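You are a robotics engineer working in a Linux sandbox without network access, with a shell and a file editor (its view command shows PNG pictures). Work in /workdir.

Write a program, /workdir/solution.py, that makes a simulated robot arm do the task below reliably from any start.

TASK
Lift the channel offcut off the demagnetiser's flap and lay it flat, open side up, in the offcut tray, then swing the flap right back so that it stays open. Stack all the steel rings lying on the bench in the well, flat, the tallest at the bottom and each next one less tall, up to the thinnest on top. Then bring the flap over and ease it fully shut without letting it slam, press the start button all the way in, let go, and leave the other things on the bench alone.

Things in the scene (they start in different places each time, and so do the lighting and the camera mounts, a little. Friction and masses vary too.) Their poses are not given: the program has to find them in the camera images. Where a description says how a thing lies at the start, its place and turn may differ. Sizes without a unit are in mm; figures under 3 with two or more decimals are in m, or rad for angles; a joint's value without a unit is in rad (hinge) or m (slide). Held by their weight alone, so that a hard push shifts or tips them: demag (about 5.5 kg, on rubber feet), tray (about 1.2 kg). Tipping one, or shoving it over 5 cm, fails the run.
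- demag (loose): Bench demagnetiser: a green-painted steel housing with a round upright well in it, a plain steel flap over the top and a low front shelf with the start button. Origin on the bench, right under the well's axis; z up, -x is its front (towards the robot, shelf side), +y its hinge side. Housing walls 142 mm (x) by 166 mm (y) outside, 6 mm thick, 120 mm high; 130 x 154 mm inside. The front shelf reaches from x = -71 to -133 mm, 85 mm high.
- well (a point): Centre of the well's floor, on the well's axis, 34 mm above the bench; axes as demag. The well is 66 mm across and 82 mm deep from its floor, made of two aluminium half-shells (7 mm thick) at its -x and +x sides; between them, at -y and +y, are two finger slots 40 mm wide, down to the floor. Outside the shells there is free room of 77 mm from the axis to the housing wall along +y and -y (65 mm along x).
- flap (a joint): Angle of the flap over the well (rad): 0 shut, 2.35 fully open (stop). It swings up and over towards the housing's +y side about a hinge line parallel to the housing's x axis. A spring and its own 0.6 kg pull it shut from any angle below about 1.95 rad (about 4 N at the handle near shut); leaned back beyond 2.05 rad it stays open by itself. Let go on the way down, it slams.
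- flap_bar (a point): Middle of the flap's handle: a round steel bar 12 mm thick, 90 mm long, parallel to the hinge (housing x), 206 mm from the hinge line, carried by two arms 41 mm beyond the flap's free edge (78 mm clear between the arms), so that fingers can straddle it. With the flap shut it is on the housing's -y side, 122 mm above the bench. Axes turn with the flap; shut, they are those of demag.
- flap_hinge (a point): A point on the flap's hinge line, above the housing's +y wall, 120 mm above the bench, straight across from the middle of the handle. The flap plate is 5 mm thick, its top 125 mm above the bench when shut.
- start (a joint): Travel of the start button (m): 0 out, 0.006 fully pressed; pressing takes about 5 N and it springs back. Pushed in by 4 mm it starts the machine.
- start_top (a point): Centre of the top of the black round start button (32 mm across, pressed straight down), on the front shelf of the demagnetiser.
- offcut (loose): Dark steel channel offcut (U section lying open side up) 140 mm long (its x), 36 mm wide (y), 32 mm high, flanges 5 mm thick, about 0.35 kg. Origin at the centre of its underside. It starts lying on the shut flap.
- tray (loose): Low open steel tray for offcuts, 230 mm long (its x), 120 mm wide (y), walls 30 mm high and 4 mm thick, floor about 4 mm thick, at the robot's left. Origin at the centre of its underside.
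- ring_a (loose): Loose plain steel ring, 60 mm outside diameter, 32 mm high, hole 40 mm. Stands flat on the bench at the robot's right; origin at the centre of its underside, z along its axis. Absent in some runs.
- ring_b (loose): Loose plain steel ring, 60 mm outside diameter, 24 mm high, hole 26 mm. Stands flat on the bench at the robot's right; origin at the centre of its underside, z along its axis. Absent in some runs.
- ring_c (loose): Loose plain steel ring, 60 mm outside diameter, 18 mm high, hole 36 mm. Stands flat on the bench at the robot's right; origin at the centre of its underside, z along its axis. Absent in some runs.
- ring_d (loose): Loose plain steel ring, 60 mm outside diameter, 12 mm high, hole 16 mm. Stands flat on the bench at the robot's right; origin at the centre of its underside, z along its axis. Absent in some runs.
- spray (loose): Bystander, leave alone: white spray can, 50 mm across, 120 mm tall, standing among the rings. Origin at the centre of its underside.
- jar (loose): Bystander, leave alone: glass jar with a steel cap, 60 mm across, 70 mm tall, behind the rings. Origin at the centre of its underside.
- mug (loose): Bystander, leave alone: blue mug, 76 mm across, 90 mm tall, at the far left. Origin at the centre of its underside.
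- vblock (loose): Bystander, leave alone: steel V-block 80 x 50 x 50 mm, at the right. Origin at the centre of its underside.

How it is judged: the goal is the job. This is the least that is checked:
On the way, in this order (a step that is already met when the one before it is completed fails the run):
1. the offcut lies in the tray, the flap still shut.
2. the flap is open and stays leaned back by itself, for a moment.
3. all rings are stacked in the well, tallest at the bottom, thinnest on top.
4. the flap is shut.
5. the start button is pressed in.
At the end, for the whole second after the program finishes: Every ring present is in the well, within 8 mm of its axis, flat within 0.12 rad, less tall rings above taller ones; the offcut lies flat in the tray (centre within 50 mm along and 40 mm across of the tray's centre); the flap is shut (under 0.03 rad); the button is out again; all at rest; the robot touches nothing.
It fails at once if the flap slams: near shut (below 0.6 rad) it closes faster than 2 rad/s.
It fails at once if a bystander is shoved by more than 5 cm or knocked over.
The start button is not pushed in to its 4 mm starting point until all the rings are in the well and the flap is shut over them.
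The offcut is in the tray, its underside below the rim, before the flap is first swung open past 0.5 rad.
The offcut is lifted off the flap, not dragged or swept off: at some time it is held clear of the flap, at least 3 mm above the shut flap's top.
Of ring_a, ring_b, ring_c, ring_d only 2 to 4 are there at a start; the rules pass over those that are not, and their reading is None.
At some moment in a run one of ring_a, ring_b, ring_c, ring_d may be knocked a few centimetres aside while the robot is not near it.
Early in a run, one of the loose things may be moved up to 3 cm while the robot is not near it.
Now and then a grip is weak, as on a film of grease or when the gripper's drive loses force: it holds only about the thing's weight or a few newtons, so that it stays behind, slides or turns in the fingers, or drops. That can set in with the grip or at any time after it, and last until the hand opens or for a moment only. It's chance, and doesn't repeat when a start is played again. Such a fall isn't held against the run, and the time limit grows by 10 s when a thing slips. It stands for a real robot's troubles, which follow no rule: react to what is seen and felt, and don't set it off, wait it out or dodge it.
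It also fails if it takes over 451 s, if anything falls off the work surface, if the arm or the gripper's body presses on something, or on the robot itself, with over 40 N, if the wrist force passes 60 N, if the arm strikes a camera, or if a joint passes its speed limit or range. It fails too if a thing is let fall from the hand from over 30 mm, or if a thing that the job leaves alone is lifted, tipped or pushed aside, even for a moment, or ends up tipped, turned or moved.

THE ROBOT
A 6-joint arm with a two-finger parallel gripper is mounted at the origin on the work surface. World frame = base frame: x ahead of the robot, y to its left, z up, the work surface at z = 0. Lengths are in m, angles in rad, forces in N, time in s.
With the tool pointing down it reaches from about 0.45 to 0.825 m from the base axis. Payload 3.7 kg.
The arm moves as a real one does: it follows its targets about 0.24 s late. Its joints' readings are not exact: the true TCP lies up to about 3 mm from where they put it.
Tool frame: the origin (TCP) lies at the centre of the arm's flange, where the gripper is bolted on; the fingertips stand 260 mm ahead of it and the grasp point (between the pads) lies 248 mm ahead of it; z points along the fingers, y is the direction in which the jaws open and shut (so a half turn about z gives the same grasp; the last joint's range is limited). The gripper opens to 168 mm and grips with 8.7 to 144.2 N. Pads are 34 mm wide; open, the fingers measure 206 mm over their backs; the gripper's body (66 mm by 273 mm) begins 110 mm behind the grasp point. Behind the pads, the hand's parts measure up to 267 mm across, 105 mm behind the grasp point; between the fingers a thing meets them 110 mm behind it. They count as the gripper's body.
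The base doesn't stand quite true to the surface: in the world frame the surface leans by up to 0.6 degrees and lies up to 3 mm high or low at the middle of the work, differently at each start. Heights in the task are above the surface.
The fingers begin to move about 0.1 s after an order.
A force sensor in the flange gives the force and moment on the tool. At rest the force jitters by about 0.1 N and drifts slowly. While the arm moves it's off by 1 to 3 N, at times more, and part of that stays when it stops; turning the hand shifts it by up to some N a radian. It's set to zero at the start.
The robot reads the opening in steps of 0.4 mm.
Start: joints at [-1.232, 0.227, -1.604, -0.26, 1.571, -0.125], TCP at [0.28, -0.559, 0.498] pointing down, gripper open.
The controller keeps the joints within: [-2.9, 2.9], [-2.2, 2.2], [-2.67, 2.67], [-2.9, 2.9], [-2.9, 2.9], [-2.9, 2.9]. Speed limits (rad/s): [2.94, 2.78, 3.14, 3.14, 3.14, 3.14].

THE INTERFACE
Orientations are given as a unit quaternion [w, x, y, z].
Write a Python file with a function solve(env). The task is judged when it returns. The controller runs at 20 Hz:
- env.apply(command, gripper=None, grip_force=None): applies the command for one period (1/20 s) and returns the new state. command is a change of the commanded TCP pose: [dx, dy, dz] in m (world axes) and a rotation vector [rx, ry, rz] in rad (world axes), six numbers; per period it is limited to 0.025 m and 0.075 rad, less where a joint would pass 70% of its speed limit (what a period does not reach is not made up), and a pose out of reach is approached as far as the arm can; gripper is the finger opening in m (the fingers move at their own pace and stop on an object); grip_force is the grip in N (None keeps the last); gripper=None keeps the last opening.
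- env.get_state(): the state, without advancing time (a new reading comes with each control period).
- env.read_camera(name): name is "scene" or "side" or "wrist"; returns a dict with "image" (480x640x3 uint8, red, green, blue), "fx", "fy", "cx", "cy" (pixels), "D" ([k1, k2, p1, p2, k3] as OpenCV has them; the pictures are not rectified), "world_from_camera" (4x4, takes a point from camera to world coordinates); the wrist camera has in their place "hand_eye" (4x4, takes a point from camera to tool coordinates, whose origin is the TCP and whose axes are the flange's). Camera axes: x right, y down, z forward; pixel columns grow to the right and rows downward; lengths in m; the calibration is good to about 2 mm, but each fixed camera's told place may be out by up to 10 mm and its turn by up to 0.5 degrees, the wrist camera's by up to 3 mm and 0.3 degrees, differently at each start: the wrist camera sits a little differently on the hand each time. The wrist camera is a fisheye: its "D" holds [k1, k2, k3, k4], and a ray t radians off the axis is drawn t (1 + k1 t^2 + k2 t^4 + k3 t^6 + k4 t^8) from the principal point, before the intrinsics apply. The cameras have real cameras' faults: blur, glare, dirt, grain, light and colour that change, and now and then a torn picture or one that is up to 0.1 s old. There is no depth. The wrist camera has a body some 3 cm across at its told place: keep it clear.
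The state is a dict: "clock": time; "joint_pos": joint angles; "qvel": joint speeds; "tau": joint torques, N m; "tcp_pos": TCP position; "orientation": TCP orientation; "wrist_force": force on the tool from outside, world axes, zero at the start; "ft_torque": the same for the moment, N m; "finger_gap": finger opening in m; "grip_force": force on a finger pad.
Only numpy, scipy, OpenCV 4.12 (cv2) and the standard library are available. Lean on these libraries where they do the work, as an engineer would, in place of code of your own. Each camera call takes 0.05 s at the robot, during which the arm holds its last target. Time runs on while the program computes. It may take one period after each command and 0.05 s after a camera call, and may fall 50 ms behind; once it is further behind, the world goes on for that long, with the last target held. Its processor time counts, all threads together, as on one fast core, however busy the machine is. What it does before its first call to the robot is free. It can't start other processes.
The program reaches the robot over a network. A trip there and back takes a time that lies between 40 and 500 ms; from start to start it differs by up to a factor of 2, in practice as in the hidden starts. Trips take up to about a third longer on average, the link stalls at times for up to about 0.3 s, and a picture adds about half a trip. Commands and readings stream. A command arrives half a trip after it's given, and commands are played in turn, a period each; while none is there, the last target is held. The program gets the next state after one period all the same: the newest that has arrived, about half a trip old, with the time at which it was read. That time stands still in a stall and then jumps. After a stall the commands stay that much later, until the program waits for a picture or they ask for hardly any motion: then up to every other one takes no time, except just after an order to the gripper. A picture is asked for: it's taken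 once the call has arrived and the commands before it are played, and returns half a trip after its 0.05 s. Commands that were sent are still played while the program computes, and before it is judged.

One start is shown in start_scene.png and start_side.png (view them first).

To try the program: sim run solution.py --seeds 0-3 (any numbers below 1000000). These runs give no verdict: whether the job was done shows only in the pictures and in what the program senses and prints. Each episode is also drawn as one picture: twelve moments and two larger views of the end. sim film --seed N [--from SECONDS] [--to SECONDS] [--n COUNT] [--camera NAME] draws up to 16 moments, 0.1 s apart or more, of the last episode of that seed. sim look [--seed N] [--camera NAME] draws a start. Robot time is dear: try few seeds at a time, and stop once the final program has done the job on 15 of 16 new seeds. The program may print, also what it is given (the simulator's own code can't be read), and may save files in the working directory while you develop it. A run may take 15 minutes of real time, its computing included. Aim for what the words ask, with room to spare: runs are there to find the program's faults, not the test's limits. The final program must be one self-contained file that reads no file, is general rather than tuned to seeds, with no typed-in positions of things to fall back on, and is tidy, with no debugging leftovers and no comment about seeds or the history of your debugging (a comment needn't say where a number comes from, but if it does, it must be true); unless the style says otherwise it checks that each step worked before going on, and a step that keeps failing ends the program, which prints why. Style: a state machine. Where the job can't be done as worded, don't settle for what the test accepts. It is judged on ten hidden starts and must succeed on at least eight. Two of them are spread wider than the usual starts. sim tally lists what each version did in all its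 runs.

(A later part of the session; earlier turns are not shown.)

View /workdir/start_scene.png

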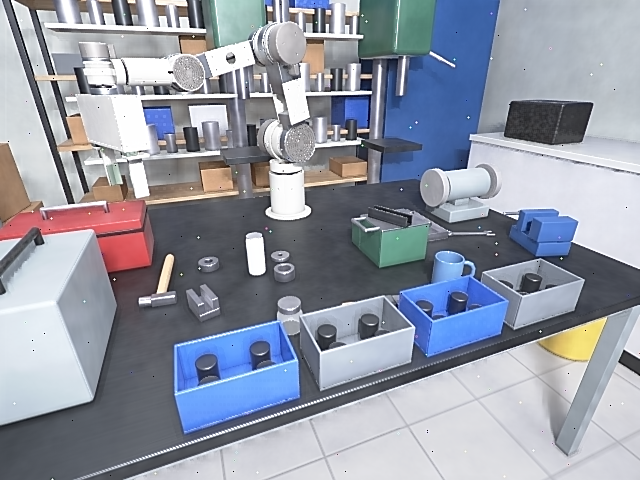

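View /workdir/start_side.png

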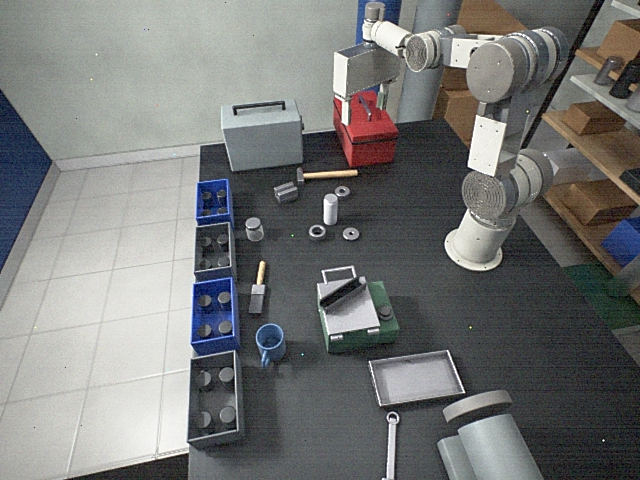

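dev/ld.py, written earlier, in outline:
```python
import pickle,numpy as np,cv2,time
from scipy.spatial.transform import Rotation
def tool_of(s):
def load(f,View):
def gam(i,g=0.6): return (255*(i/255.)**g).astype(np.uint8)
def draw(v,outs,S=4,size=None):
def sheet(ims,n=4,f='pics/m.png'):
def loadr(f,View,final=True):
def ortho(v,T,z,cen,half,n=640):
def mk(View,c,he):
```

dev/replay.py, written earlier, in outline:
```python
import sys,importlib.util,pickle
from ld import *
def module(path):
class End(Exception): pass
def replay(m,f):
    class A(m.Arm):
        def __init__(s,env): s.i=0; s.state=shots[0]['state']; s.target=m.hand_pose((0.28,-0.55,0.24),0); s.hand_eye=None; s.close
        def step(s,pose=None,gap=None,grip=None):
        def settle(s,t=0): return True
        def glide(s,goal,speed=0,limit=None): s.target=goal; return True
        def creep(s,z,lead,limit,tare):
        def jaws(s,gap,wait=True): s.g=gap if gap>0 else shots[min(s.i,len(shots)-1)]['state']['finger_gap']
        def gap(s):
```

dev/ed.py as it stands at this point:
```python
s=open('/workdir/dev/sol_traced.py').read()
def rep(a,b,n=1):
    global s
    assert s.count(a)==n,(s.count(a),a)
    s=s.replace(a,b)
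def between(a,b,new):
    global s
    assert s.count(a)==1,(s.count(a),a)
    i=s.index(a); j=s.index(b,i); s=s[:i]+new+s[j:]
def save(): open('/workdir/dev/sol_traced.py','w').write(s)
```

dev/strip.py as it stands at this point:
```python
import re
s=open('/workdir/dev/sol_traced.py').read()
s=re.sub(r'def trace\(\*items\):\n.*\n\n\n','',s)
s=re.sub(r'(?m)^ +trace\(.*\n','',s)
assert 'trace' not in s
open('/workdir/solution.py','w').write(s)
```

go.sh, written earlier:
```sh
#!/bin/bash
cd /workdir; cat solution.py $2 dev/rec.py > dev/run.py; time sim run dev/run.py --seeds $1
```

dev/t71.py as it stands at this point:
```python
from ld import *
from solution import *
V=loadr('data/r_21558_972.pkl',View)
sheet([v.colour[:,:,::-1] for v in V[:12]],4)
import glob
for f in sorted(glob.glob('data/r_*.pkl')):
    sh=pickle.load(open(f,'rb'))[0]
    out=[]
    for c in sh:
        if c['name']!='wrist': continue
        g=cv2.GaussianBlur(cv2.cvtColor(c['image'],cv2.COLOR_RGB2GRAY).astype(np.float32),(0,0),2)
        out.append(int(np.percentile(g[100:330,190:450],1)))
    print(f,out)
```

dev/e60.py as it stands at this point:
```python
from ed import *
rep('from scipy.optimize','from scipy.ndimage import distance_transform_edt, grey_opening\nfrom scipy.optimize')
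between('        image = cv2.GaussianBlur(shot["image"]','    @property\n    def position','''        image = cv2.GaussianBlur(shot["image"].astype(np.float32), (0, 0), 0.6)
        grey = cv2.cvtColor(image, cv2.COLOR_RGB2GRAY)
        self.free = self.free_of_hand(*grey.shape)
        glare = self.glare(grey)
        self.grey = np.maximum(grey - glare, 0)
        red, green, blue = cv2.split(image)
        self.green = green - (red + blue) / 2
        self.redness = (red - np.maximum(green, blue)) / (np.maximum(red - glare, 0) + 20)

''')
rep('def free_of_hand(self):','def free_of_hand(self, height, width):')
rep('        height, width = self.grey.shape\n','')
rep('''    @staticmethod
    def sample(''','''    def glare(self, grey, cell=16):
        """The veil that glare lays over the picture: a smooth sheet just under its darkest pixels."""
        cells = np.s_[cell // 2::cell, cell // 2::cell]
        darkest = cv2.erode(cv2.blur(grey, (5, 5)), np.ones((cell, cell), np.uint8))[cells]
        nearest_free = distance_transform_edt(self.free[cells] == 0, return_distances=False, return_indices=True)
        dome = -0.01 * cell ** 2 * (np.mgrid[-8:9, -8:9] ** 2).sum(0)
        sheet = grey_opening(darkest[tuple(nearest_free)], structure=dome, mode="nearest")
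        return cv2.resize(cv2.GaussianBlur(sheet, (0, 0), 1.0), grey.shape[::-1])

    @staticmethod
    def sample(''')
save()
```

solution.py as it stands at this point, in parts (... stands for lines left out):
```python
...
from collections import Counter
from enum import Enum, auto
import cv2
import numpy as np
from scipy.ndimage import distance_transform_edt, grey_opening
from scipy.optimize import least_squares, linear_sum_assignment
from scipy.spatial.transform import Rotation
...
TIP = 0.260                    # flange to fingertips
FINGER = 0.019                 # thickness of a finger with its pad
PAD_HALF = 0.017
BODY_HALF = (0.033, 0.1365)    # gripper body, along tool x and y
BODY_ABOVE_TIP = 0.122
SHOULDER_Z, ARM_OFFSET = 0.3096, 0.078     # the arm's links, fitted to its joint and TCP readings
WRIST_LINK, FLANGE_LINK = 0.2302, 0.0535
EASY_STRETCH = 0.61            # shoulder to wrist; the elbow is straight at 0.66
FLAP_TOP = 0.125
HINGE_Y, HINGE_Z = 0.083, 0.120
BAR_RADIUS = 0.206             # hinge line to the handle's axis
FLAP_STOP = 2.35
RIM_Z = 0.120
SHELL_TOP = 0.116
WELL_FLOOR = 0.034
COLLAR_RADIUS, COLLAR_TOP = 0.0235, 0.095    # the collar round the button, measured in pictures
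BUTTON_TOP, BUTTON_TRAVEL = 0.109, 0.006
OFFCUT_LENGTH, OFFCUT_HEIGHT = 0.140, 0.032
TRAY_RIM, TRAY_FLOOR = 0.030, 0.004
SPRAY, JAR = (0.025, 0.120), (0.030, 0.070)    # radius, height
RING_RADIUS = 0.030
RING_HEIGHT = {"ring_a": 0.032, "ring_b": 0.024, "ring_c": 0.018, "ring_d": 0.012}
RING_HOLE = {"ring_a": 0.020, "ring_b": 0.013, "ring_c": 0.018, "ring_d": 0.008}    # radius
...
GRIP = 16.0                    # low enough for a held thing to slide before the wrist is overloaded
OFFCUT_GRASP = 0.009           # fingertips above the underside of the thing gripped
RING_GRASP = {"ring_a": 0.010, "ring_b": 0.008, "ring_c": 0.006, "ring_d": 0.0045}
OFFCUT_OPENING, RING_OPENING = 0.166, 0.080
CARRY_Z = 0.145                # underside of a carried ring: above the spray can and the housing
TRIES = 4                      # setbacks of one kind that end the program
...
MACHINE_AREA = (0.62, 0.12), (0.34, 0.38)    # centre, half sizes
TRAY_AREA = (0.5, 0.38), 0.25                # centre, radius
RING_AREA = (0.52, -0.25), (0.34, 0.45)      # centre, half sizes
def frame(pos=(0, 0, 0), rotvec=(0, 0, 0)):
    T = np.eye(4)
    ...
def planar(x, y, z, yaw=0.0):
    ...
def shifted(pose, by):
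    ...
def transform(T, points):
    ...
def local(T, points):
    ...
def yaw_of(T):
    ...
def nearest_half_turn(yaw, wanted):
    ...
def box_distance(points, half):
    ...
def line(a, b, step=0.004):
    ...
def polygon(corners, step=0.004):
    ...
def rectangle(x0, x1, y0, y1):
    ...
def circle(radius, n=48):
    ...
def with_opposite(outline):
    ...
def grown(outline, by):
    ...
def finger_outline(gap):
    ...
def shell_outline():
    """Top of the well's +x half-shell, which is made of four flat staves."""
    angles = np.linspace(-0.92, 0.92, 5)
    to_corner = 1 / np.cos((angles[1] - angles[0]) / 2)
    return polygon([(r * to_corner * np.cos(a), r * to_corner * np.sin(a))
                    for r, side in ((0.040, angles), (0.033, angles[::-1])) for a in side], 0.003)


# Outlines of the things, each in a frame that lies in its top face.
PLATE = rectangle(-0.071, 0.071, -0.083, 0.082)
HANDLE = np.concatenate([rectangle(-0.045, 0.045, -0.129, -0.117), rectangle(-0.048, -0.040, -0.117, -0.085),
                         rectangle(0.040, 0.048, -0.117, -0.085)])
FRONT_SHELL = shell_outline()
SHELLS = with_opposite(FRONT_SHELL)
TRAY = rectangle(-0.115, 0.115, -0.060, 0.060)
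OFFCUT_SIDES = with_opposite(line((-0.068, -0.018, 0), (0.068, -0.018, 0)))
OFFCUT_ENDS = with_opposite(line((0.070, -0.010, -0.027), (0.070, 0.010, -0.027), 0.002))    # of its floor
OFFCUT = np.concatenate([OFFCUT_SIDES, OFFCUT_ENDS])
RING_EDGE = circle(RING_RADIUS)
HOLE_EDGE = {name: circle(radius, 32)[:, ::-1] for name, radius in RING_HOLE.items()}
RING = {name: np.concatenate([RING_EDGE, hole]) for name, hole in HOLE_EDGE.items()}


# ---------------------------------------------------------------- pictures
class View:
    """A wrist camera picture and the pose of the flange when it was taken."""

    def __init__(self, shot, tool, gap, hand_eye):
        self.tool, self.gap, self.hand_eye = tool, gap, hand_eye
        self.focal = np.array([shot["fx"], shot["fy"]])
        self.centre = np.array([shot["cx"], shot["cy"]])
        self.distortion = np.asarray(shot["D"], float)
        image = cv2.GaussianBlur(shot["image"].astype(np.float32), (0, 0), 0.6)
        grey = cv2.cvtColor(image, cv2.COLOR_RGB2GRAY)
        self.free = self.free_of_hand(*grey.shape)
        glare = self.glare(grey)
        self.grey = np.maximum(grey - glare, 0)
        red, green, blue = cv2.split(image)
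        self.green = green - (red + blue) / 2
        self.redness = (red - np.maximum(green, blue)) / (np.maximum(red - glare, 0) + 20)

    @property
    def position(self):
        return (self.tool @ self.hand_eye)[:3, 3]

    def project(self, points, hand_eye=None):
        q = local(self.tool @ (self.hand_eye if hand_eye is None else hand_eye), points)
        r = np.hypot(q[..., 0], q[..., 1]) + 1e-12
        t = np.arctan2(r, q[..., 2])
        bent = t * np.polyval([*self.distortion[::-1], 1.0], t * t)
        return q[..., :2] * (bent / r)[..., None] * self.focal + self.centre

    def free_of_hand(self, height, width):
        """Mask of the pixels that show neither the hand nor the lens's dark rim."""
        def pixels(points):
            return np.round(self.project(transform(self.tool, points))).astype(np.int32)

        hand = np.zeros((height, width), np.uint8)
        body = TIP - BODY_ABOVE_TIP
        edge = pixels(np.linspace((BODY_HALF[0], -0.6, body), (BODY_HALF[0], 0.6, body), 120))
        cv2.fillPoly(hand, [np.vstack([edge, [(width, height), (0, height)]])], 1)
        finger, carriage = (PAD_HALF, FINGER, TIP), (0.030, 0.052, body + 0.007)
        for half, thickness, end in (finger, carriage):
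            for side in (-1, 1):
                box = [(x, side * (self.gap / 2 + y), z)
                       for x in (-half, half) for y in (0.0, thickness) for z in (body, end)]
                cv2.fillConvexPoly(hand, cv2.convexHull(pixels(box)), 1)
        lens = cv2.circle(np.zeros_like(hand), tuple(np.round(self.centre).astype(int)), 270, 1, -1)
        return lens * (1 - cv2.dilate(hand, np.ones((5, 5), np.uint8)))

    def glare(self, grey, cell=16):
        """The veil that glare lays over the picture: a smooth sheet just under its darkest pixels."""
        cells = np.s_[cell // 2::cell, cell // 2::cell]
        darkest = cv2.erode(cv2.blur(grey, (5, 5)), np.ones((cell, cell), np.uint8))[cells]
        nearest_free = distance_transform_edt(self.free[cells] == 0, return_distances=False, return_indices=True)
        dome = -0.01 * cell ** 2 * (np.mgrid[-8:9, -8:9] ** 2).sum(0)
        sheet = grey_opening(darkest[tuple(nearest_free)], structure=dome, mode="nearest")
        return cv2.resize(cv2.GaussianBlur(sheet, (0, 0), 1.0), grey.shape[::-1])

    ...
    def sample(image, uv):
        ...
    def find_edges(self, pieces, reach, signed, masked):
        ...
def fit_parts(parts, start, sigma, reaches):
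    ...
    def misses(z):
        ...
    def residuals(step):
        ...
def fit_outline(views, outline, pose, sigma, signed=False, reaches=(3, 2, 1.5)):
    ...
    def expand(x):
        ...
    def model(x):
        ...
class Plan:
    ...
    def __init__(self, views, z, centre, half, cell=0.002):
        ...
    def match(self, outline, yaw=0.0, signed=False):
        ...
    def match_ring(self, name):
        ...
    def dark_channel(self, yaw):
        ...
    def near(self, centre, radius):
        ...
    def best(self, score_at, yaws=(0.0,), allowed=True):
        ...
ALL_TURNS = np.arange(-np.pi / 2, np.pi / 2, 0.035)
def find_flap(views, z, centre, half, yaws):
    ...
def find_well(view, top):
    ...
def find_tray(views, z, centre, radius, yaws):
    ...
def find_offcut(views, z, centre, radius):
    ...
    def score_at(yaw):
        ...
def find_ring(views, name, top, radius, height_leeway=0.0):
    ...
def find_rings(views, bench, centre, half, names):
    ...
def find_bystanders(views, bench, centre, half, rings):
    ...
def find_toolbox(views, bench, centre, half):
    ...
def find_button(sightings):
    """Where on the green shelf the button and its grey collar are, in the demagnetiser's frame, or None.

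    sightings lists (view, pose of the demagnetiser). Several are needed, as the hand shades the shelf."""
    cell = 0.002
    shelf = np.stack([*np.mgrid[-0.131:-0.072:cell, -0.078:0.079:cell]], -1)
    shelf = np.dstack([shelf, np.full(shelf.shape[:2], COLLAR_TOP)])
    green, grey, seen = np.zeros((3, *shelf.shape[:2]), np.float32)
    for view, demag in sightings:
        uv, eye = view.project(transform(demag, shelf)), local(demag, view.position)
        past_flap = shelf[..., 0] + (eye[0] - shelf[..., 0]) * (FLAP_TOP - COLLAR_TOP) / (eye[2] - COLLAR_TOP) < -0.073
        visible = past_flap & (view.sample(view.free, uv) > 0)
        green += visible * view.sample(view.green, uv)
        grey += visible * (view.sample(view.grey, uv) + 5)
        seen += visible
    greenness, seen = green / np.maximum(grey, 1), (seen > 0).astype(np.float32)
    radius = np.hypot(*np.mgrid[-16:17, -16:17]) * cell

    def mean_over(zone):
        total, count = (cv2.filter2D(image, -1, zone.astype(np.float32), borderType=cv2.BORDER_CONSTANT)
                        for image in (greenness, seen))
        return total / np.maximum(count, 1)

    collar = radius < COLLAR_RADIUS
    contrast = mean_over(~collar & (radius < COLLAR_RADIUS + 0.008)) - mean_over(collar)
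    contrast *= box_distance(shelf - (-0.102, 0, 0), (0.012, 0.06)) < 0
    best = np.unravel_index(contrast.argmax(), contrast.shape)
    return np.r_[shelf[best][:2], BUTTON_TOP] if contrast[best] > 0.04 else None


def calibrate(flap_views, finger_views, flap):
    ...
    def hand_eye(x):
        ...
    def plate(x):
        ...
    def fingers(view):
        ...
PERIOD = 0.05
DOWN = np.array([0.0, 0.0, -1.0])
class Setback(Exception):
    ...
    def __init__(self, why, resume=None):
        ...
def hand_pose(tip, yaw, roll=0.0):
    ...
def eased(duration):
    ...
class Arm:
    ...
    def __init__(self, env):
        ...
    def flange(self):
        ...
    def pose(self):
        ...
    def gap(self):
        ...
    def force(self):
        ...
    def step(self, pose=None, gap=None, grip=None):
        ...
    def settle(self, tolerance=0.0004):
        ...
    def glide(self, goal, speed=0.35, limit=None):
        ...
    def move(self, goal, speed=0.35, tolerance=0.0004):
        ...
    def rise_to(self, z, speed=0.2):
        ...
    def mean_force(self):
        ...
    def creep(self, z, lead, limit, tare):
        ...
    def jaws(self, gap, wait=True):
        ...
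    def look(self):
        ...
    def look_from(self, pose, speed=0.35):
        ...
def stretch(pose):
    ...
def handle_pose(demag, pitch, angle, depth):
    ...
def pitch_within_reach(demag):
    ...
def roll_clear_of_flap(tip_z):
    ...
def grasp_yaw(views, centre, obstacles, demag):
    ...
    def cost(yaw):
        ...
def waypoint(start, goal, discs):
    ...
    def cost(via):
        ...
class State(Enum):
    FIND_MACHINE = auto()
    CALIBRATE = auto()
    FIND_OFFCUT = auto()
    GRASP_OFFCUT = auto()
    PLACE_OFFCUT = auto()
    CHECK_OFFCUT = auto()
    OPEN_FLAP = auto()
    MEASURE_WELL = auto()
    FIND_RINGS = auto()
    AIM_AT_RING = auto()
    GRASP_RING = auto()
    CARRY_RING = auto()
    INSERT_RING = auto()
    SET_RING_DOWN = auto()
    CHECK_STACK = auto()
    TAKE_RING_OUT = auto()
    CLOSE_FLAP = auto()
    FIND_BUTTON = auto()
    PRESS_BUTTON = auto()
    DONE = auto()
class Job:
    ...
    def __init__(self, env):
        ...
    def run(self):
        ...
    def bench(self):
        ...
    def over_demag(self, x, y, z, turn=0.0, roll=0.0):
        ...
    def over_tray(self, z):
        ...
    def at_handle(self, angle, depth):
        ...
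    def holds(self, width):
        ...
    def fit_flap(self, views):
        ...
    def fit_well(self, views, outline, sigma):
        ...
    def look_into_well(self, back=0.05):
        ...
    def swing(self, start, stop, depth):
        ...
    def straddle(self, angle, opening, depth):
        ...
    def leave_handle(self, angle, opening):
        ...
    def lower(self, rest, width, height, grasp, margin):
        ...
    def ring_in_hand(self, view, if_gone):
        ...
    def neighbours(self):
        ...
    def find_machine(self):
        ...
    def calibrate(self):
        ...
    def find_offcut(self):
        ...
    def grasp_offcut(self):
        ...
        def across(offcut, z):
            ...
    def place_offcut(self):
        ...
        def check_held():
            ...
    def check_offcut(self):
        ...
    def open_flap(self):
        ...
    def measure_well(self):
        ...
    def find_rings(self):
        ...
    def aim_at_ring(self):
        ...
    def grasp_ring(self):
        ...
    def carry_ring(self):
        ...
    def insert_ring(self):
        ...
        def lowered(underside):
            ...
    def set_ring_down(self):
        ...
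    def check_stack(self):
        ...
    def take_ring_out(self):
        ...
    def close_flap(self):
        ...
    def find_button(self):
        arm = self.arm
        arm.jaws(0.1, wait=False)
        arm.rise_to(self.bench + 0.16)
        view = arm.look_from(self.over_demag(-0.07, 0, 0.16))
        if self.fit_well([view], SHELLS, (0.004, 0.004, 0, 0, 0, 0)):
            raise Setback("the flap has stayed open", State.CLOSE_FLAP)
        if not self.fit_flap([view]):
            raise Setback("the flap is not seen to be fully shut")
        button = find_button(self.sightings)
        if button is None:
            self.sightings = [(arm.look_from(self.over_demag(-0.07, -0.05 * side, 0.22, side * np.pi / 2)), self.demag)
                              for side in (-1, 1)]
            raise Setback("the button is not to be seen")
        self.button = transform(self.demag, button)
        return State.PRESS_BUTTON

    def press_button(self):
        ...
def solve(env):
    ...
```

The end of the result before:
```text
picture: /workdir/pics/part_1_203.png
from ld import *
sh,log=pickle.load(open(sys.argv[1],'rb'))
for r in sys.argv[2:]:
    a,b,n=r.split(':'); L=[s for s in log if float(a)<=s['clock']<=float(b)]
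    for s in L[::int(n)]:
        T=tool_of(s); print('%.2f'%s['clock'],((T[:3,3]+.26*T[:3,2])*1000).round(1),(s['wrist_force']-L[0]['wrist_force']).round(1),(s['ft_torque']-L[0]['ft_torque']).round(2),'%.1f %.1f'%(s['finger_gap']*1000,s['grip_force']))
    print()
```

```bash
cd /workdir && cat > dev/short.py <<'E'


def _stop(self):
    arm = self.arm
    find_button(self.sightings)
    for side in (-1, 1):
        arm.look_from(self.over_demag(-0.07, -0.05 * side, 0.22, side * np.pi / 2))
    arm.jaws(0.1, wait=False)
    arm.look_from(self.over_demag(-0.13, 0, 0.2))
    return State.DONE
Job.grasp_offcut = Job.find_offcut = _stop
E
dev/go.sh 203,122,300,301 dev/short.py 2>&1 | grep -v "^ *[0-9.]* [A-Z_]*$"
```

```text
seed 203: ran (33.78 s, 1.32 s of it while the program computed)
  peaks (forces smoothed over 0.04 s; joint_speed as a share of its limit): {'wrist_N': 1.92, 'joint_speed': 0.46}
  printed:
       flap match 0.606 0.593
       tray match 0.833 0.913
       flap match 0.677 0.639
       calibration [ 0.2596  1.0914 -0.8336 -0.8507  1.2794  9.9919  0.6996  0.8616 -0.3342 -2.886  -0.4322 -1.6646 -0.7174] 0.914
       offcut 0.979 0.88 [0.5475 0.154  0.1562] -0.198
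       button 0.347 [-113.  -58.   95.]
    Done:  stacked, flap shut, start button pressed
    saved data/r_23225_986.pkl cpu 2.8 wall apply 27 cam 7 (8)
seed 122: ran (35.26 s, 1.32 s of it while the program computed)
  peaks (forces smoothed over 0.04 s; joint_speed as a share of its limit): {'wrist_N': 1.93, 'joint_speed': 0.5}
  printed:
       flap match 0.612 0.6
       tray match 0.806 0.739
       flap match 0.686 0.6
       calibration [-0.8437  0.6144 -2.6225  0.213   1.4377  4.3123  0.5377  0.9222 -0.6531 -2.2594  0.5786 -0.9614 -3.1871] 0.922
       offcut 0.694 0.729 [0.6133 0.0502 0.1544] -0.716
       button 0.348 [-107.   32.   95.]
    Done:  stacked, flap shut, start button pressed
    saved data/r_23229_988.pkl cpu 2.8 wall apply 29 cam 9 (8)
seed 300: ran (35.51 s, 1.32 s of it while the program computed)
  peaks (forces smoothed over 0.04 s; joint_speed as a share of its limit): {'wrist_N': 1.9, 'joint_speed': 0.49}
  printed:
       flap match 0.61 0.559
       tray match 0.766 0.856
       flap match 0.544 0.512
       calibration [ 0.8921 -0.2221 -1.465   2.2283  0.8478  3.8427  0.5163  0.91   -1.466  -0.3859  1.4195 -3.3369 -3.1687] 0.898
       offcut 0.913 0.727 [0.5182 0.062  0.1555] -0.45
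       button 0.526 [-107.   30.   95.]
    Done:  stacked, flap shut, start button pressed
    saved data/r_23229_990.pkl cpu 2.7 wall apply 27 cam 10 (8)
seed 301: ran (34.53 s, 1.37 s of it while the program computed)
  peaks (forces smoothed over 0.04 s; joint_speed as a share of its limit): {'wrist_N': 1.93, 'joint_speed': 0.43}
  printed:
       flap match 0.651 0.617
       tray match 0.703 0.467
       flap match 0.689 0.635
       calibration [-1.2273 -0.2395 -4.2     0.4089  2.8243 11.6173  0.6534  1.4099  0.5639 -1.3319  0.1845 -0.4972 -0.5318] 0.925
       offcut 0.875 0.742 [0.5078 0.1928 0.1528] -0.474
       button 0.575 [-107.   30.   95.]
    Done:  stacked, flap shut, start button pressed
    saved data/r_23228_991.pkl cpu 2.9 wall apply 27 cam 9 (8)
seed 122 drawn, picture: /workdir/pics/film_32_122.png
seed 203 drawn, picture: /workdir/pics/film_32_203.png
seed 300 drawn, picture: /workdir/pics/film_32_300.png
seed 301 drawn, picture: /workdir/pics/film_32_301.png
4 run

real	0m45.956s
user	0m0.039s
sys	0m0.000s
```

```bash
cd /workdir && cat > dev/t77.py <<'E'
from ld import *
import replay
m=replay.module('dev/sol_traced.py'); m.trace=lambda *a:None
rows=[]
for f in ['r_23225_986','r_23229_988','r_23229_990','r_23228_991']:
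    V=loadr(f'data/{f}.pkl',m.View)
    flap=m.find_flap(V[:2], m.FLAP_TOP, (0.62, 0.12), (0.34, 0.38), np.arange(-1.0, 1.0, 0.035))
    flap=m.find_flap(V[2:5], m.FLAP_TOP, flap[:3,3], 0.2, m.yaw_of(flap)+np.linspace(-.35,.35,21))
    flap,_=m.fit_outline(V[2:5],m.PLATE,flap,(0.005,0.005,0.003,0,0,0.05),reaches=(5,3,2,1.5))
    D=flap@m.planar(0,0,-m.FLAP_TOP)
    X,Y=np.meshgrid(np.linspace(-.06,-.145,150),np.linspace(.095,-.095,320),indexing='ij'); P=m.transform(D,np.stack([X,Y,X*0+.095],-1))
    r=[];r2=[]
    for v in [V[0]]+V[2:]:
        uv=v.project(P); r.append(gam(v.sample(v.colour[:,:,::-1].copy(),uv),.5))
        g=v.sample(v.green,uv)/(v.sample(v.grey,uv)+5); r2.append(cv2.cvtColor(np.clip(60+g*200,0,255).astype(np.uint8)*v.sample(v.free,uv),cv2.COLOR_GRAY2BGR))
    rows+= [np.hstack(r),np.hstack(r2)]
cv2.imwrite('pics/m.png',np.vstack(rows))
E
python3 dev/t77.py
```

View /workdir/pics/m.png

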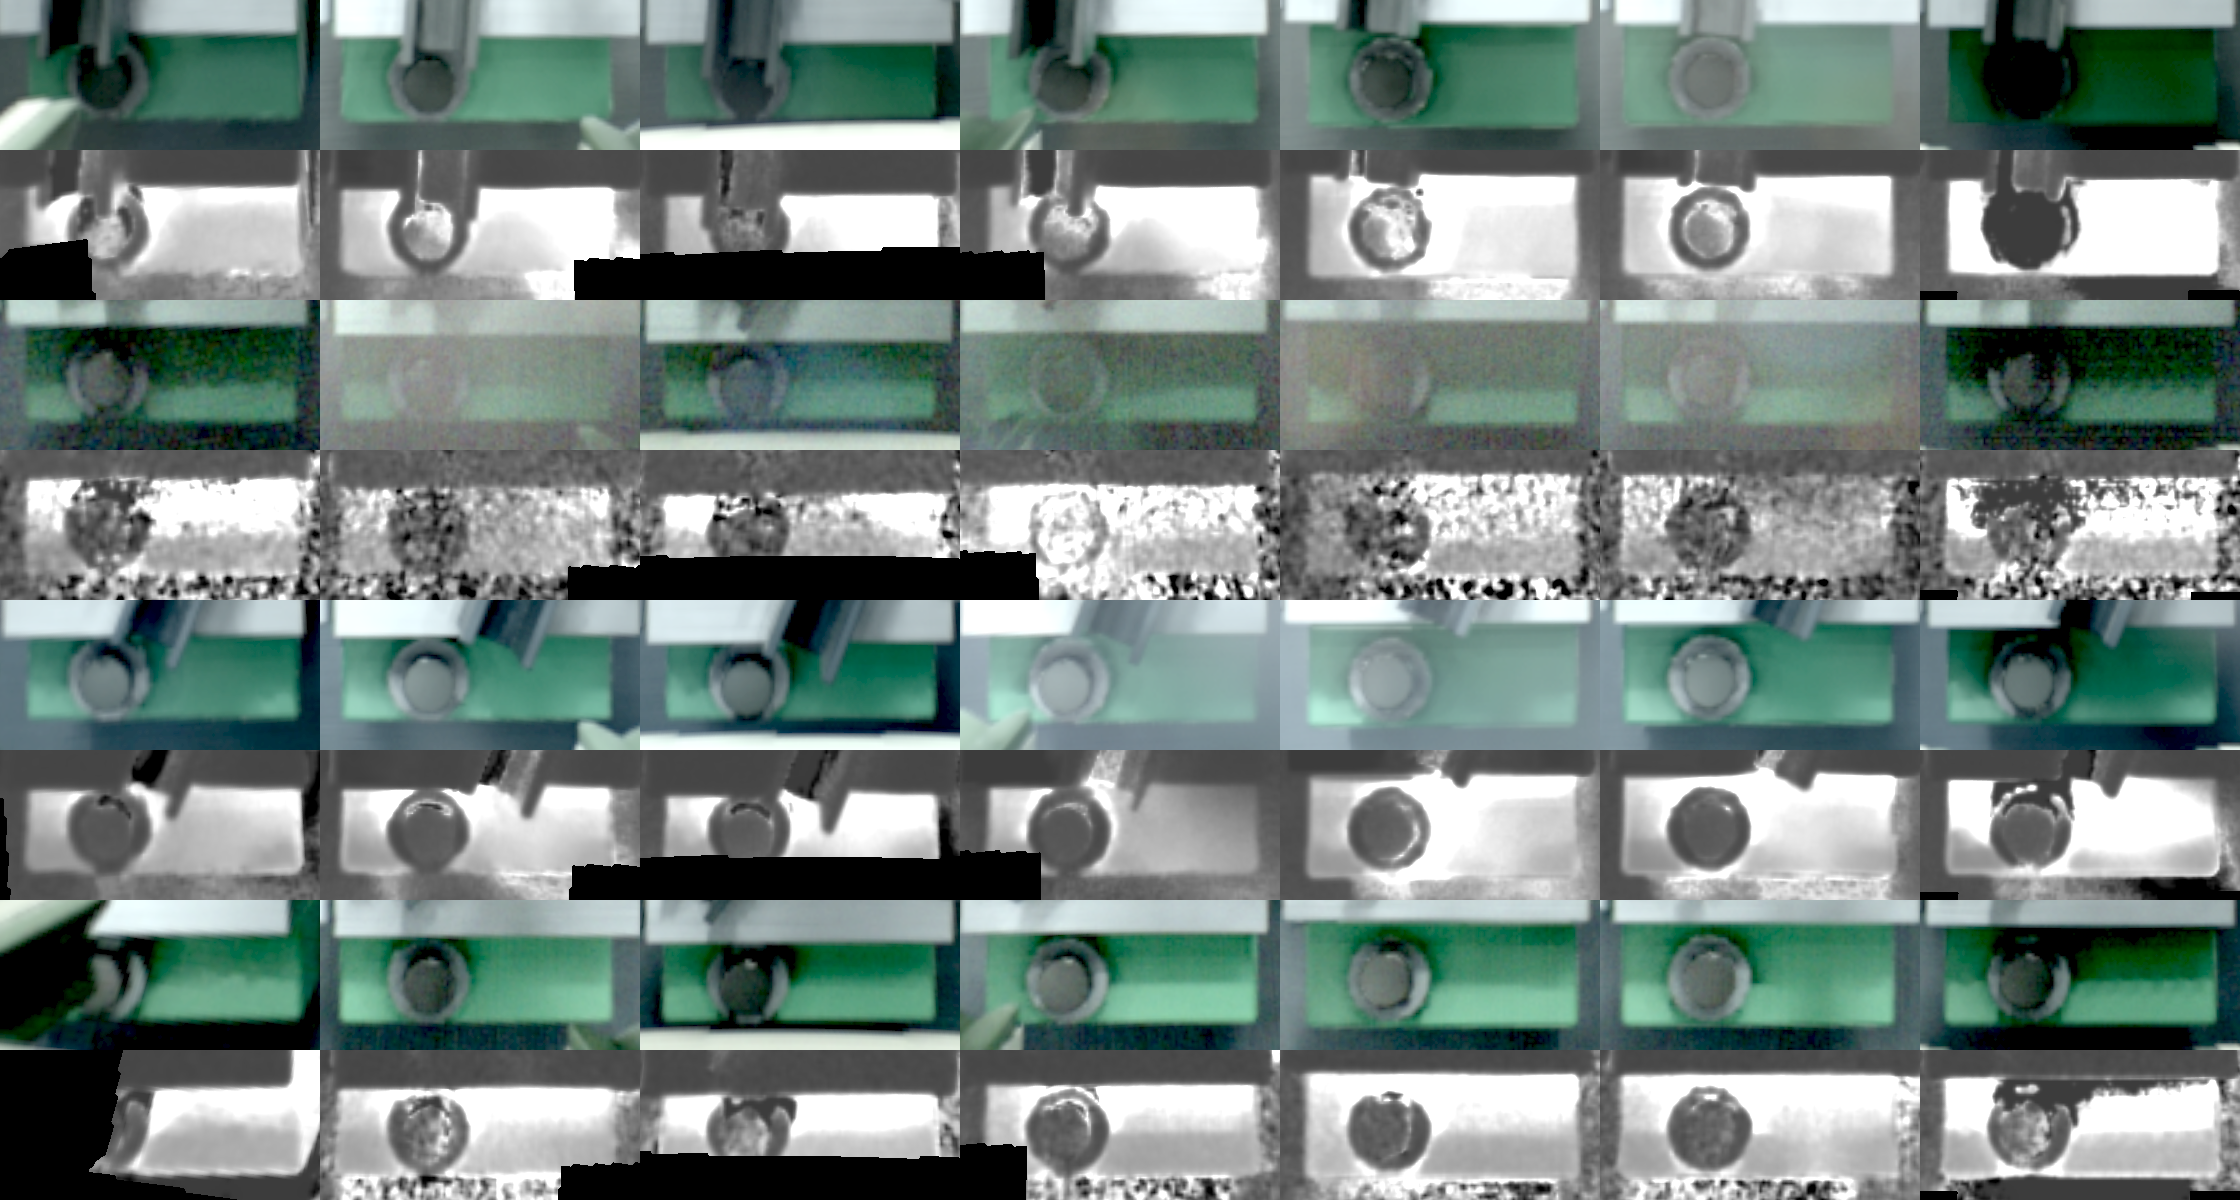

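```bash
cd /workdir && cat > dev/t78.py <<'E'
from ld import *
import replay,glob
m=replay.module('dev/sol_traced.py'); m.trace=lambda *a:None
cell=.002
shelf = np.stack([*np.mgrid[-0.131:-0.072:cell, -0.078:0.079:cell]], -1); shelf = np.dstack([shelf, np.full(shelf.shape[:2], .095)])
radius = np.hypot(*np.mgrid[-16:17, -16:17]) * cell
def maps(S):
    green, grey, seen = np.zeros((3, *shelf.shape[:2]), np.float32)
    for view,demag in S:
        uv, eye = view.project(m.transform(demag, shelf)), m.local(demag, view.position)
        past = shelf[..., 0] + (eye[0] - shelf[..., 0]) * (.03) / (eye[2] - .095) < -0.073
        vis = past & (view.sample(view.free, uv) > 0)
        raw=cv2.GaussianBlur(cv2.cvtColor(view.colour,cv2.COLOR_RGB2GRAY).astype(np.float32),(0,0),.6)
        green += vis*view.sample(view.green,uv); grey += vis*(view.sample(raw,uv)+5); seen+=vis
    return green,grey,seen
def con(g,seen):
    seen=(seen>0).astype(np.float32)
    def mo(z):
        t,c=(cv2.filter2D(i,-1,z.astype(np.float32),borderType=cv2.BORDER_CONSTANT) for i in (g*seen,seen)); return t/np.maximum(c,1)
    c=mo((radius>.0235)&(radius<.0315))-mo(radius<.0235)
    return c*(m.box_distance(shelf-(-.102,0,0),(.012,.06))<0)
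far=np.hypot(shelf[...,0]+.105,shelf[...,1]-.031)>.02
def rep(c):
    b=np.unravel_index(c.argmax(),c.shape); return '%.2f/%5.2f (%4.0f %3.0f)'%(c[~far].max(),c[far].max(),*(1000*shelf[b][:2]))
for f in sorted(glob.glob('data/r_*.pkl'))[1:]:
    V=loadr(f,m.View)
    flap=m.find_flap(V[:2], m.FLAP_TOP, (0.62, 0.12), (0.34, 0.38), np.arange(-1.0, 1.0, 0.035))
    flap=m.find_flap(V[2:5], m.FLAP_TOP, flap[:3,3], 0.2, m.yaw_of(flap)+np.linspace(-.35,.35,21))
    flap,_=m.fit_outline(V[2:5],m.PLATE,flap,(0.005,0.005,0.003,0,0,0.05),reaches=(5,3,2,1.5))
    D=flap@m.planar(0,0,-m.FLAP_TOP)
    for idx in ([(2,3,4)]+([(5,6),(2,3,4,5,6)] if len(V)==8 else [])):
        S=[(V[i],D) for i in idx]; green,grey,seen=maps(S)
        A=green/np.maximum(grey,1); B=green/np.maximum(seen,1)
        sat=lambda g: np.minimum(g/np.median(g[seen>0]),1)
        P=m.Plan([v for v,_ in S],D[2,3]+.095,m.transform(D,(-.1,0,0)),.11,.0015); Q=m.Plan([v for v,_ in S],D[2,3]+.109,m.transform(D,(-.1,0,0)),.11,.0015)
        e=(P.match(m.circle(.0235))+Q.match(m.circle(.016)))/2
        ij=(m.transform(D,shelf)[...,:2]-P.points[0,0,:2])/.0015
        E=m.View.sample(e,ij[...,::-1])*(m.box_distance(shelf-(-.102,0,0),(.012,.06))<0)
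        print(f[5:12],len(idx),'| ratio',rep(con(A,seen)),'| satratio',rep(con(sat(A),seen)),'| satgreen',rep(con(sat(B),seen)),'| edges',rep(E))
E
python3 dev/t78.py
```

```text
r_18308 3 | ratio 0.13/ 0.04 (-105  30) | satratio 0.49/ 0.11 (-105  30) | satgreen 0.43/ 0.18 (-103  30) | edges 0.43/ 0.30 (-101  30)
r_19006 3 | ratio 0.17/ 0.03 (-105  32) | satratio 0.45/ 0.08 (-105  32) | satgreen 0.39/ 0.15 (-105  30) | edges 0.35/ 0.28 (-105  30)
r_19080 3 | ratio 0.27/ 0.05 (-105  30) | satratio 0.58/ 0.08 (-105  30) | satgreen 0.50/ 0.17 (-103  30) | edges 0.48/ 0.30 (-109  34)
r_19111 3 | ratio 0.21/ 0.09 (-105  30) | satratio 0.42/ 0.15 (-105  30) | satgreen 0.36/ 0.26 (-101  30) | edges 0.40/ 0.24 (-105  36)
r_19145 3 | ratio 0.36/ 0.18 (-103  30) | satratio 0.49/ 0.26 (-103  30) | satgreen 0.47/ 0.27 ( -99  32) | edges 0.25/ 0.28 (-105 -58)
r_19772 3 | ratio 0.21/ 0.10 (-107  32) | satratio 0.41/ 0.16 (-107  32) | satgreen 0.35/ 0.27 (-103  30) | edges 0.39/ 0.23 (-105  38)
r_19843 3 | ratio 0.33/ 0.12 (-103  30) | satratio 0.47/ 0.19 (-103  30) | satgreen 0.38/ 0.25 (-103  32) | edges 0.43/ 0.27 (-101  30)
r_20020 3 | ratio 0.34/ 0.18 (-105  30) | satratio 0.48/ 0.25 (-103  30) | satgreen 0.45/ 0.28 (-101  32) | edges 0.24/ 0.26 (-105 -58)
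r_20790 3 | ratio 0.32/ 0.20 (-107  32) | satratio 0.40/ 0.29 (-107  32) | satgreen 0.45/ 0.30 (-103  32) | edges 0.38/ 0.22 (-101  30)
r_20792 3 | ratio 0.32/ 0.16 (-101  32) | satratio 0.43/ 0.18 (-101  30) | satgreen 0.46/ 0.26 ( -99  32) | edges 0.21/ 0.29 (-105 -58)
r_20871 3 | ratio 0.34/ 0.17 (-105  30) | satratio 0.48/ 0.24 (-103  30) | satgreen 0.46/ 0.27 (-101  32) | edges 0.23/ 0.26 (-105 -58)
r_21237 3 | ratio 0.35/ 0.18 (-103  30) | satratio 0.49/ 0.25 (-103  30) | satgreen 0.47/ 0.28 ( -99  32) | edges 0.23/ 0.26 (-107 -58)
r_21251 3 | ratio 0.33/ 0.20 (-107  32) | satratio 0.41/ 0.29 (-107  32) | satgreen 0.45/ 0.30 (-101  32) | edges 0.37/ 0.22 (-101  30)
r_21305 3 | ratio 0.32/ 0.15 (-101  32) | satratio 0.42/ 0.17 (-101  30) | satgreen 0.45/ 0.26 ( -99  32) | edges 0.20/ 0.28 (-105 -58)
r_21558 3 | ratio 0.09/ 0.05 (-105  32) | satratio 0.30/ 0.15 (-105  32) | satgreen 0.30/ 0.17 (-105  32) | edges 0.26/ 0.23 (-103  30)
r_21706 3 | ratio 0.36/ 0.05 (-107  30) | satratio 0.62/ 0.07 (-107  30) | satgreen 0.54/ 0.16 (-105  30) | edges 0.36/ 0.28 (-109  32)
r_21832 3 | ratio 0.35/ 0.13 (-105  32) | satratio 0.45/ 0.12 (-105  32) | satgreen 0.37/ 0.28 (-101  30) | edges 0.35/ 0.27 (-107  32)
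r_21836 3 | ratio 0.24/ 0.05 (-107  30) | satratio 0.31/ 0.06 (-109  30) | satgreen 0.33/ 0.12 (-105  30) | edges 0.30/ 0.31 (-105 -58)
r_23225 3 | ratio 0.23/ 0.05 (-105  30) | satratio 0.41/ 0.10 (-105  30) | satgreen 0.46/ 0.19 (-105  30) | edges 0.38/ 0.28 (-101  30)
r_23225 2 | ratio 0.24/ 0.06 (-105  30) | satratio 0.52/ 0.12 (-105  30) | satgreen 0.50/ 0.16 (-105  30) | edges 0.48/ 0.22 (-101  30)
r_23225 5 | ratio 0.22/ 0.06 (-107  30) | satratio 0.44/ 0.10 (-107  30) | satgreen 0.48/ 0.15 (-105  30) | edges 0.41/ 0.23 (-101  30)
r_23228 3 | ratio 0.42/ 0.11 (-105  30) | satratio 0.54/ 0.06 (-107  32) | satgreen 0.45/ 0.20 (-103  30) | edges 0.36/ 0.29 (-103  30)
r_23228 2 | ratio 0.57/ 0.12 (-105  30) | satratio 0.63/ 0.11 (-105  30) | satgreen 0.52/ 0.15 (-105  30) | edges 0.39/ 0.30 (-105  30)
r_23228 5 | ratio 0.53/ 0.12 (-105  30) | satratio 0.61/ 0.08 (-105  30) | satgreen 0.49/ 0.17 (-103  30) | edges 0.37/ 0.29 (-105  30)
r_23229 3 | ratio 0.09/ 0.05 (-105  32) | satratio 0.30/ 0.13 (-105  30) | satgreen 0.30/ 0.15 (-103  30) | edges 0.27/ 0.23 (-103  30)
r_23229 2 | ratio 0.07/ 0.05 (-105  30) | satratio 0.37/ 0.13 (-105  30) | satgreen 0.34/ 0.11 (-105  30) | edges 0.23/ 0.23 (-103  30)
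r_23229 5 | ratio 0.07/ 0.05 (-107  30) | satratio 0.29/ 0.09 (-105  30) | satgreen 0.28/ 0.10 (-105  30) | edges 0.25/ 0.18 (-103  30)
r_23229 3 | ratio 0.22/ 0.06 (-107  30) | satratio 0.54/ 0.09 (-107  30) | satgreen 0.49/ 0.13 (-105  30) | edges 0.40/ 0.30 (-107  30)
r_23229 2 | ratio 0.25/ 0.04 (-105  30) | satratio 0.62/ 0.09 (-105  30) | satgreen 0.50/ 0.11 (-105  30) | edges 0.40/ 0.31 (-105  30)
r_23229 5 | ratio 0.23/ 0.04 (-105  30) | satratio 0.59/ 0.06 (-105  30) | satgreen 0.51/ 0.10 (-105  30) | edges 0.36/ 0.29 (-105  30)
```

```bash
cd /workdir && cat > dev/e65.py <<'E'
from ed import *
between('        grey = cv2.cvtColor(image','    @property\n    def position','''        red, green, blue = cv2.split(image)
        self.green = green - (red + blue) / 2
        self.redness = (red - np.maximum(green, blue)) / (red + 20)
        self.brightness = cv2.cvtColor(image, cv2.COLOR_RGB2GRAY)
        self.free = self.free_of_hand()
        self.grey = np.maximum(self.brightness - self.glare(), 0)

''')
rep('''def free_of_hand(self, height, width):''','def free_of_hand(self):')
rep('''        hand = np.zeros((height, width), np.uint8)''','''        height, width = self.brightness.shape
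        hand = np.zeros((height, width), np.uint8)''')
rep('def glare(self, grey, cell=16):','def glare(self, cell=16):')
rep('cv2.blur(grey, (5, 5))','cv2.blur(self.brightness, (5, 5))')
rep('1.0), grey.shape[::-1])','1.0), self.brightness.shape[::-1])')
rep('green, grey, seen = np.zeros','green, light, seen = np.zeros')
rep('grey += visible * (view.sample(view.grey, uv) + 5)','light += visible * (view.sample(view.brightness, uv) + 5)')
rep('''    greenness, seen = green / np.maximum(grey, 1), (seen > 0).astype(np.float32)
''','''    greenness, seen = green / np.maximum(light, 1), (seen > 0).astype(np.float32)
    greenness = np.minimum(greenness / max(np.median(greenness), 0.02), 1)
''')
rep('contrast[best] > 0.04','contrast[best] > 0.15')
between('''        button = find_button(self.sightings)
''','''            raise Setback("the button is not to be seen")''','''        self.sightings += [(arm.look_from(self.over_demag(-0.07, -0.05 * side, 0.22, side * np.pi / 2)), self.demag)
                           for side in (-1, 1)]
        button = find_button(self.sightings)
        if button is None:
''')
save()
E
python3 dev/e65.py && python3 dev/strip.py && cat > dev/t79.py <<'E'
from ld import *
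import replay,glob
m=replay.module('dev/sol_traced.py'); out=[]; m.trace=lambda *a:out.append(a)
for f in sorted(glob.glob('data/r_*.pkl'))[1:]:
    V=loadr(f,m.View)
    flap=m.find_flap(V[:2], m.FLAP_TOP, (0.62, 0.12), (0.34, 0.38), np.arange(-1.0, 1.0, 0.035))
    flap=m.find_flap(V[2:5], m.FLAP_TOP, flap[:3,3], 0.2, m.yaw_of(flap)+np.linspace(-.35,.35,21))
    flap,_=m.fit_outline(V[2:5],m.PLATE,flap,(0.005,0.005,0.003,0,0,0.05),reaches=(5,3,2,1.5))
    D=flap@m.planar(0,0,-m.FLAP_TOP)
    m.find_button([(v,D) for v in V[2:7 if len(V)==8 else 5]]); print(f,'%.2f'%out[-1][1],out[-1][2])
E
python3 dev/t79.py; awk 'length>120{print FILENAME": "FNR": "length}' solution.py
```

View /workdir/pics/film_28_200.png

```text
data/r_18308_498.pkl 0.51 [-105.   30.   95.]
data/r_19006_936.pkl 0.46 [-105.   32.   95.]
data/r_19080_938.pkl 0.58 [-105.   30.   95.]
data/r_19111_937.pkl 0.42 [-105.   30.   95.]
data/r_19145_934.pkl 0.50 [-103.   30.   95.]
data/r_19772_456.pkl 0.41 [-107.   32.   95.]
data/r_19843_457.pkl 0.47 [-103.   30.   95.]
data/r_20020_460.pkl 0.49 [-103.   30.   95.]
data/r_20790_484.pkl 0.38 [-107.   32.   95.]
data/r_20792_487.pkl 0.43 [-101.   30.   95.]
data/r_20871_491.pkl 0.48 [-103.   30.   95.]
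data/r_21237_721.pkl 0.50 [-103.   30.   95.]
data/r_21251_720.pkl 0.39 [-107.   32.   95.]
data/r_21305_725.pkl 0.42 [-101.   30.   95.]
data/r_21558_972.pkl 0.30 [-105.   32.   95.]
data/r_21706_970.pkl 0.63 [-107.   30.   95.]
data/r_21832_973.pkl 0.46 [-105.   32.   95.]
data/r_21836_974.pkl 0.30 [-109.   30.   95.]
data/r_23225_986.pkl 0.44 [-107.   30.   95.]
data/r_23228_991.pkl 0.61 [-105.   30.   95.]
data/r_23229_988.pkl 0.29 [-105.   30.   95.]
data/r_23229_990.pkl 0.59 [-105.   30.   95.]
```

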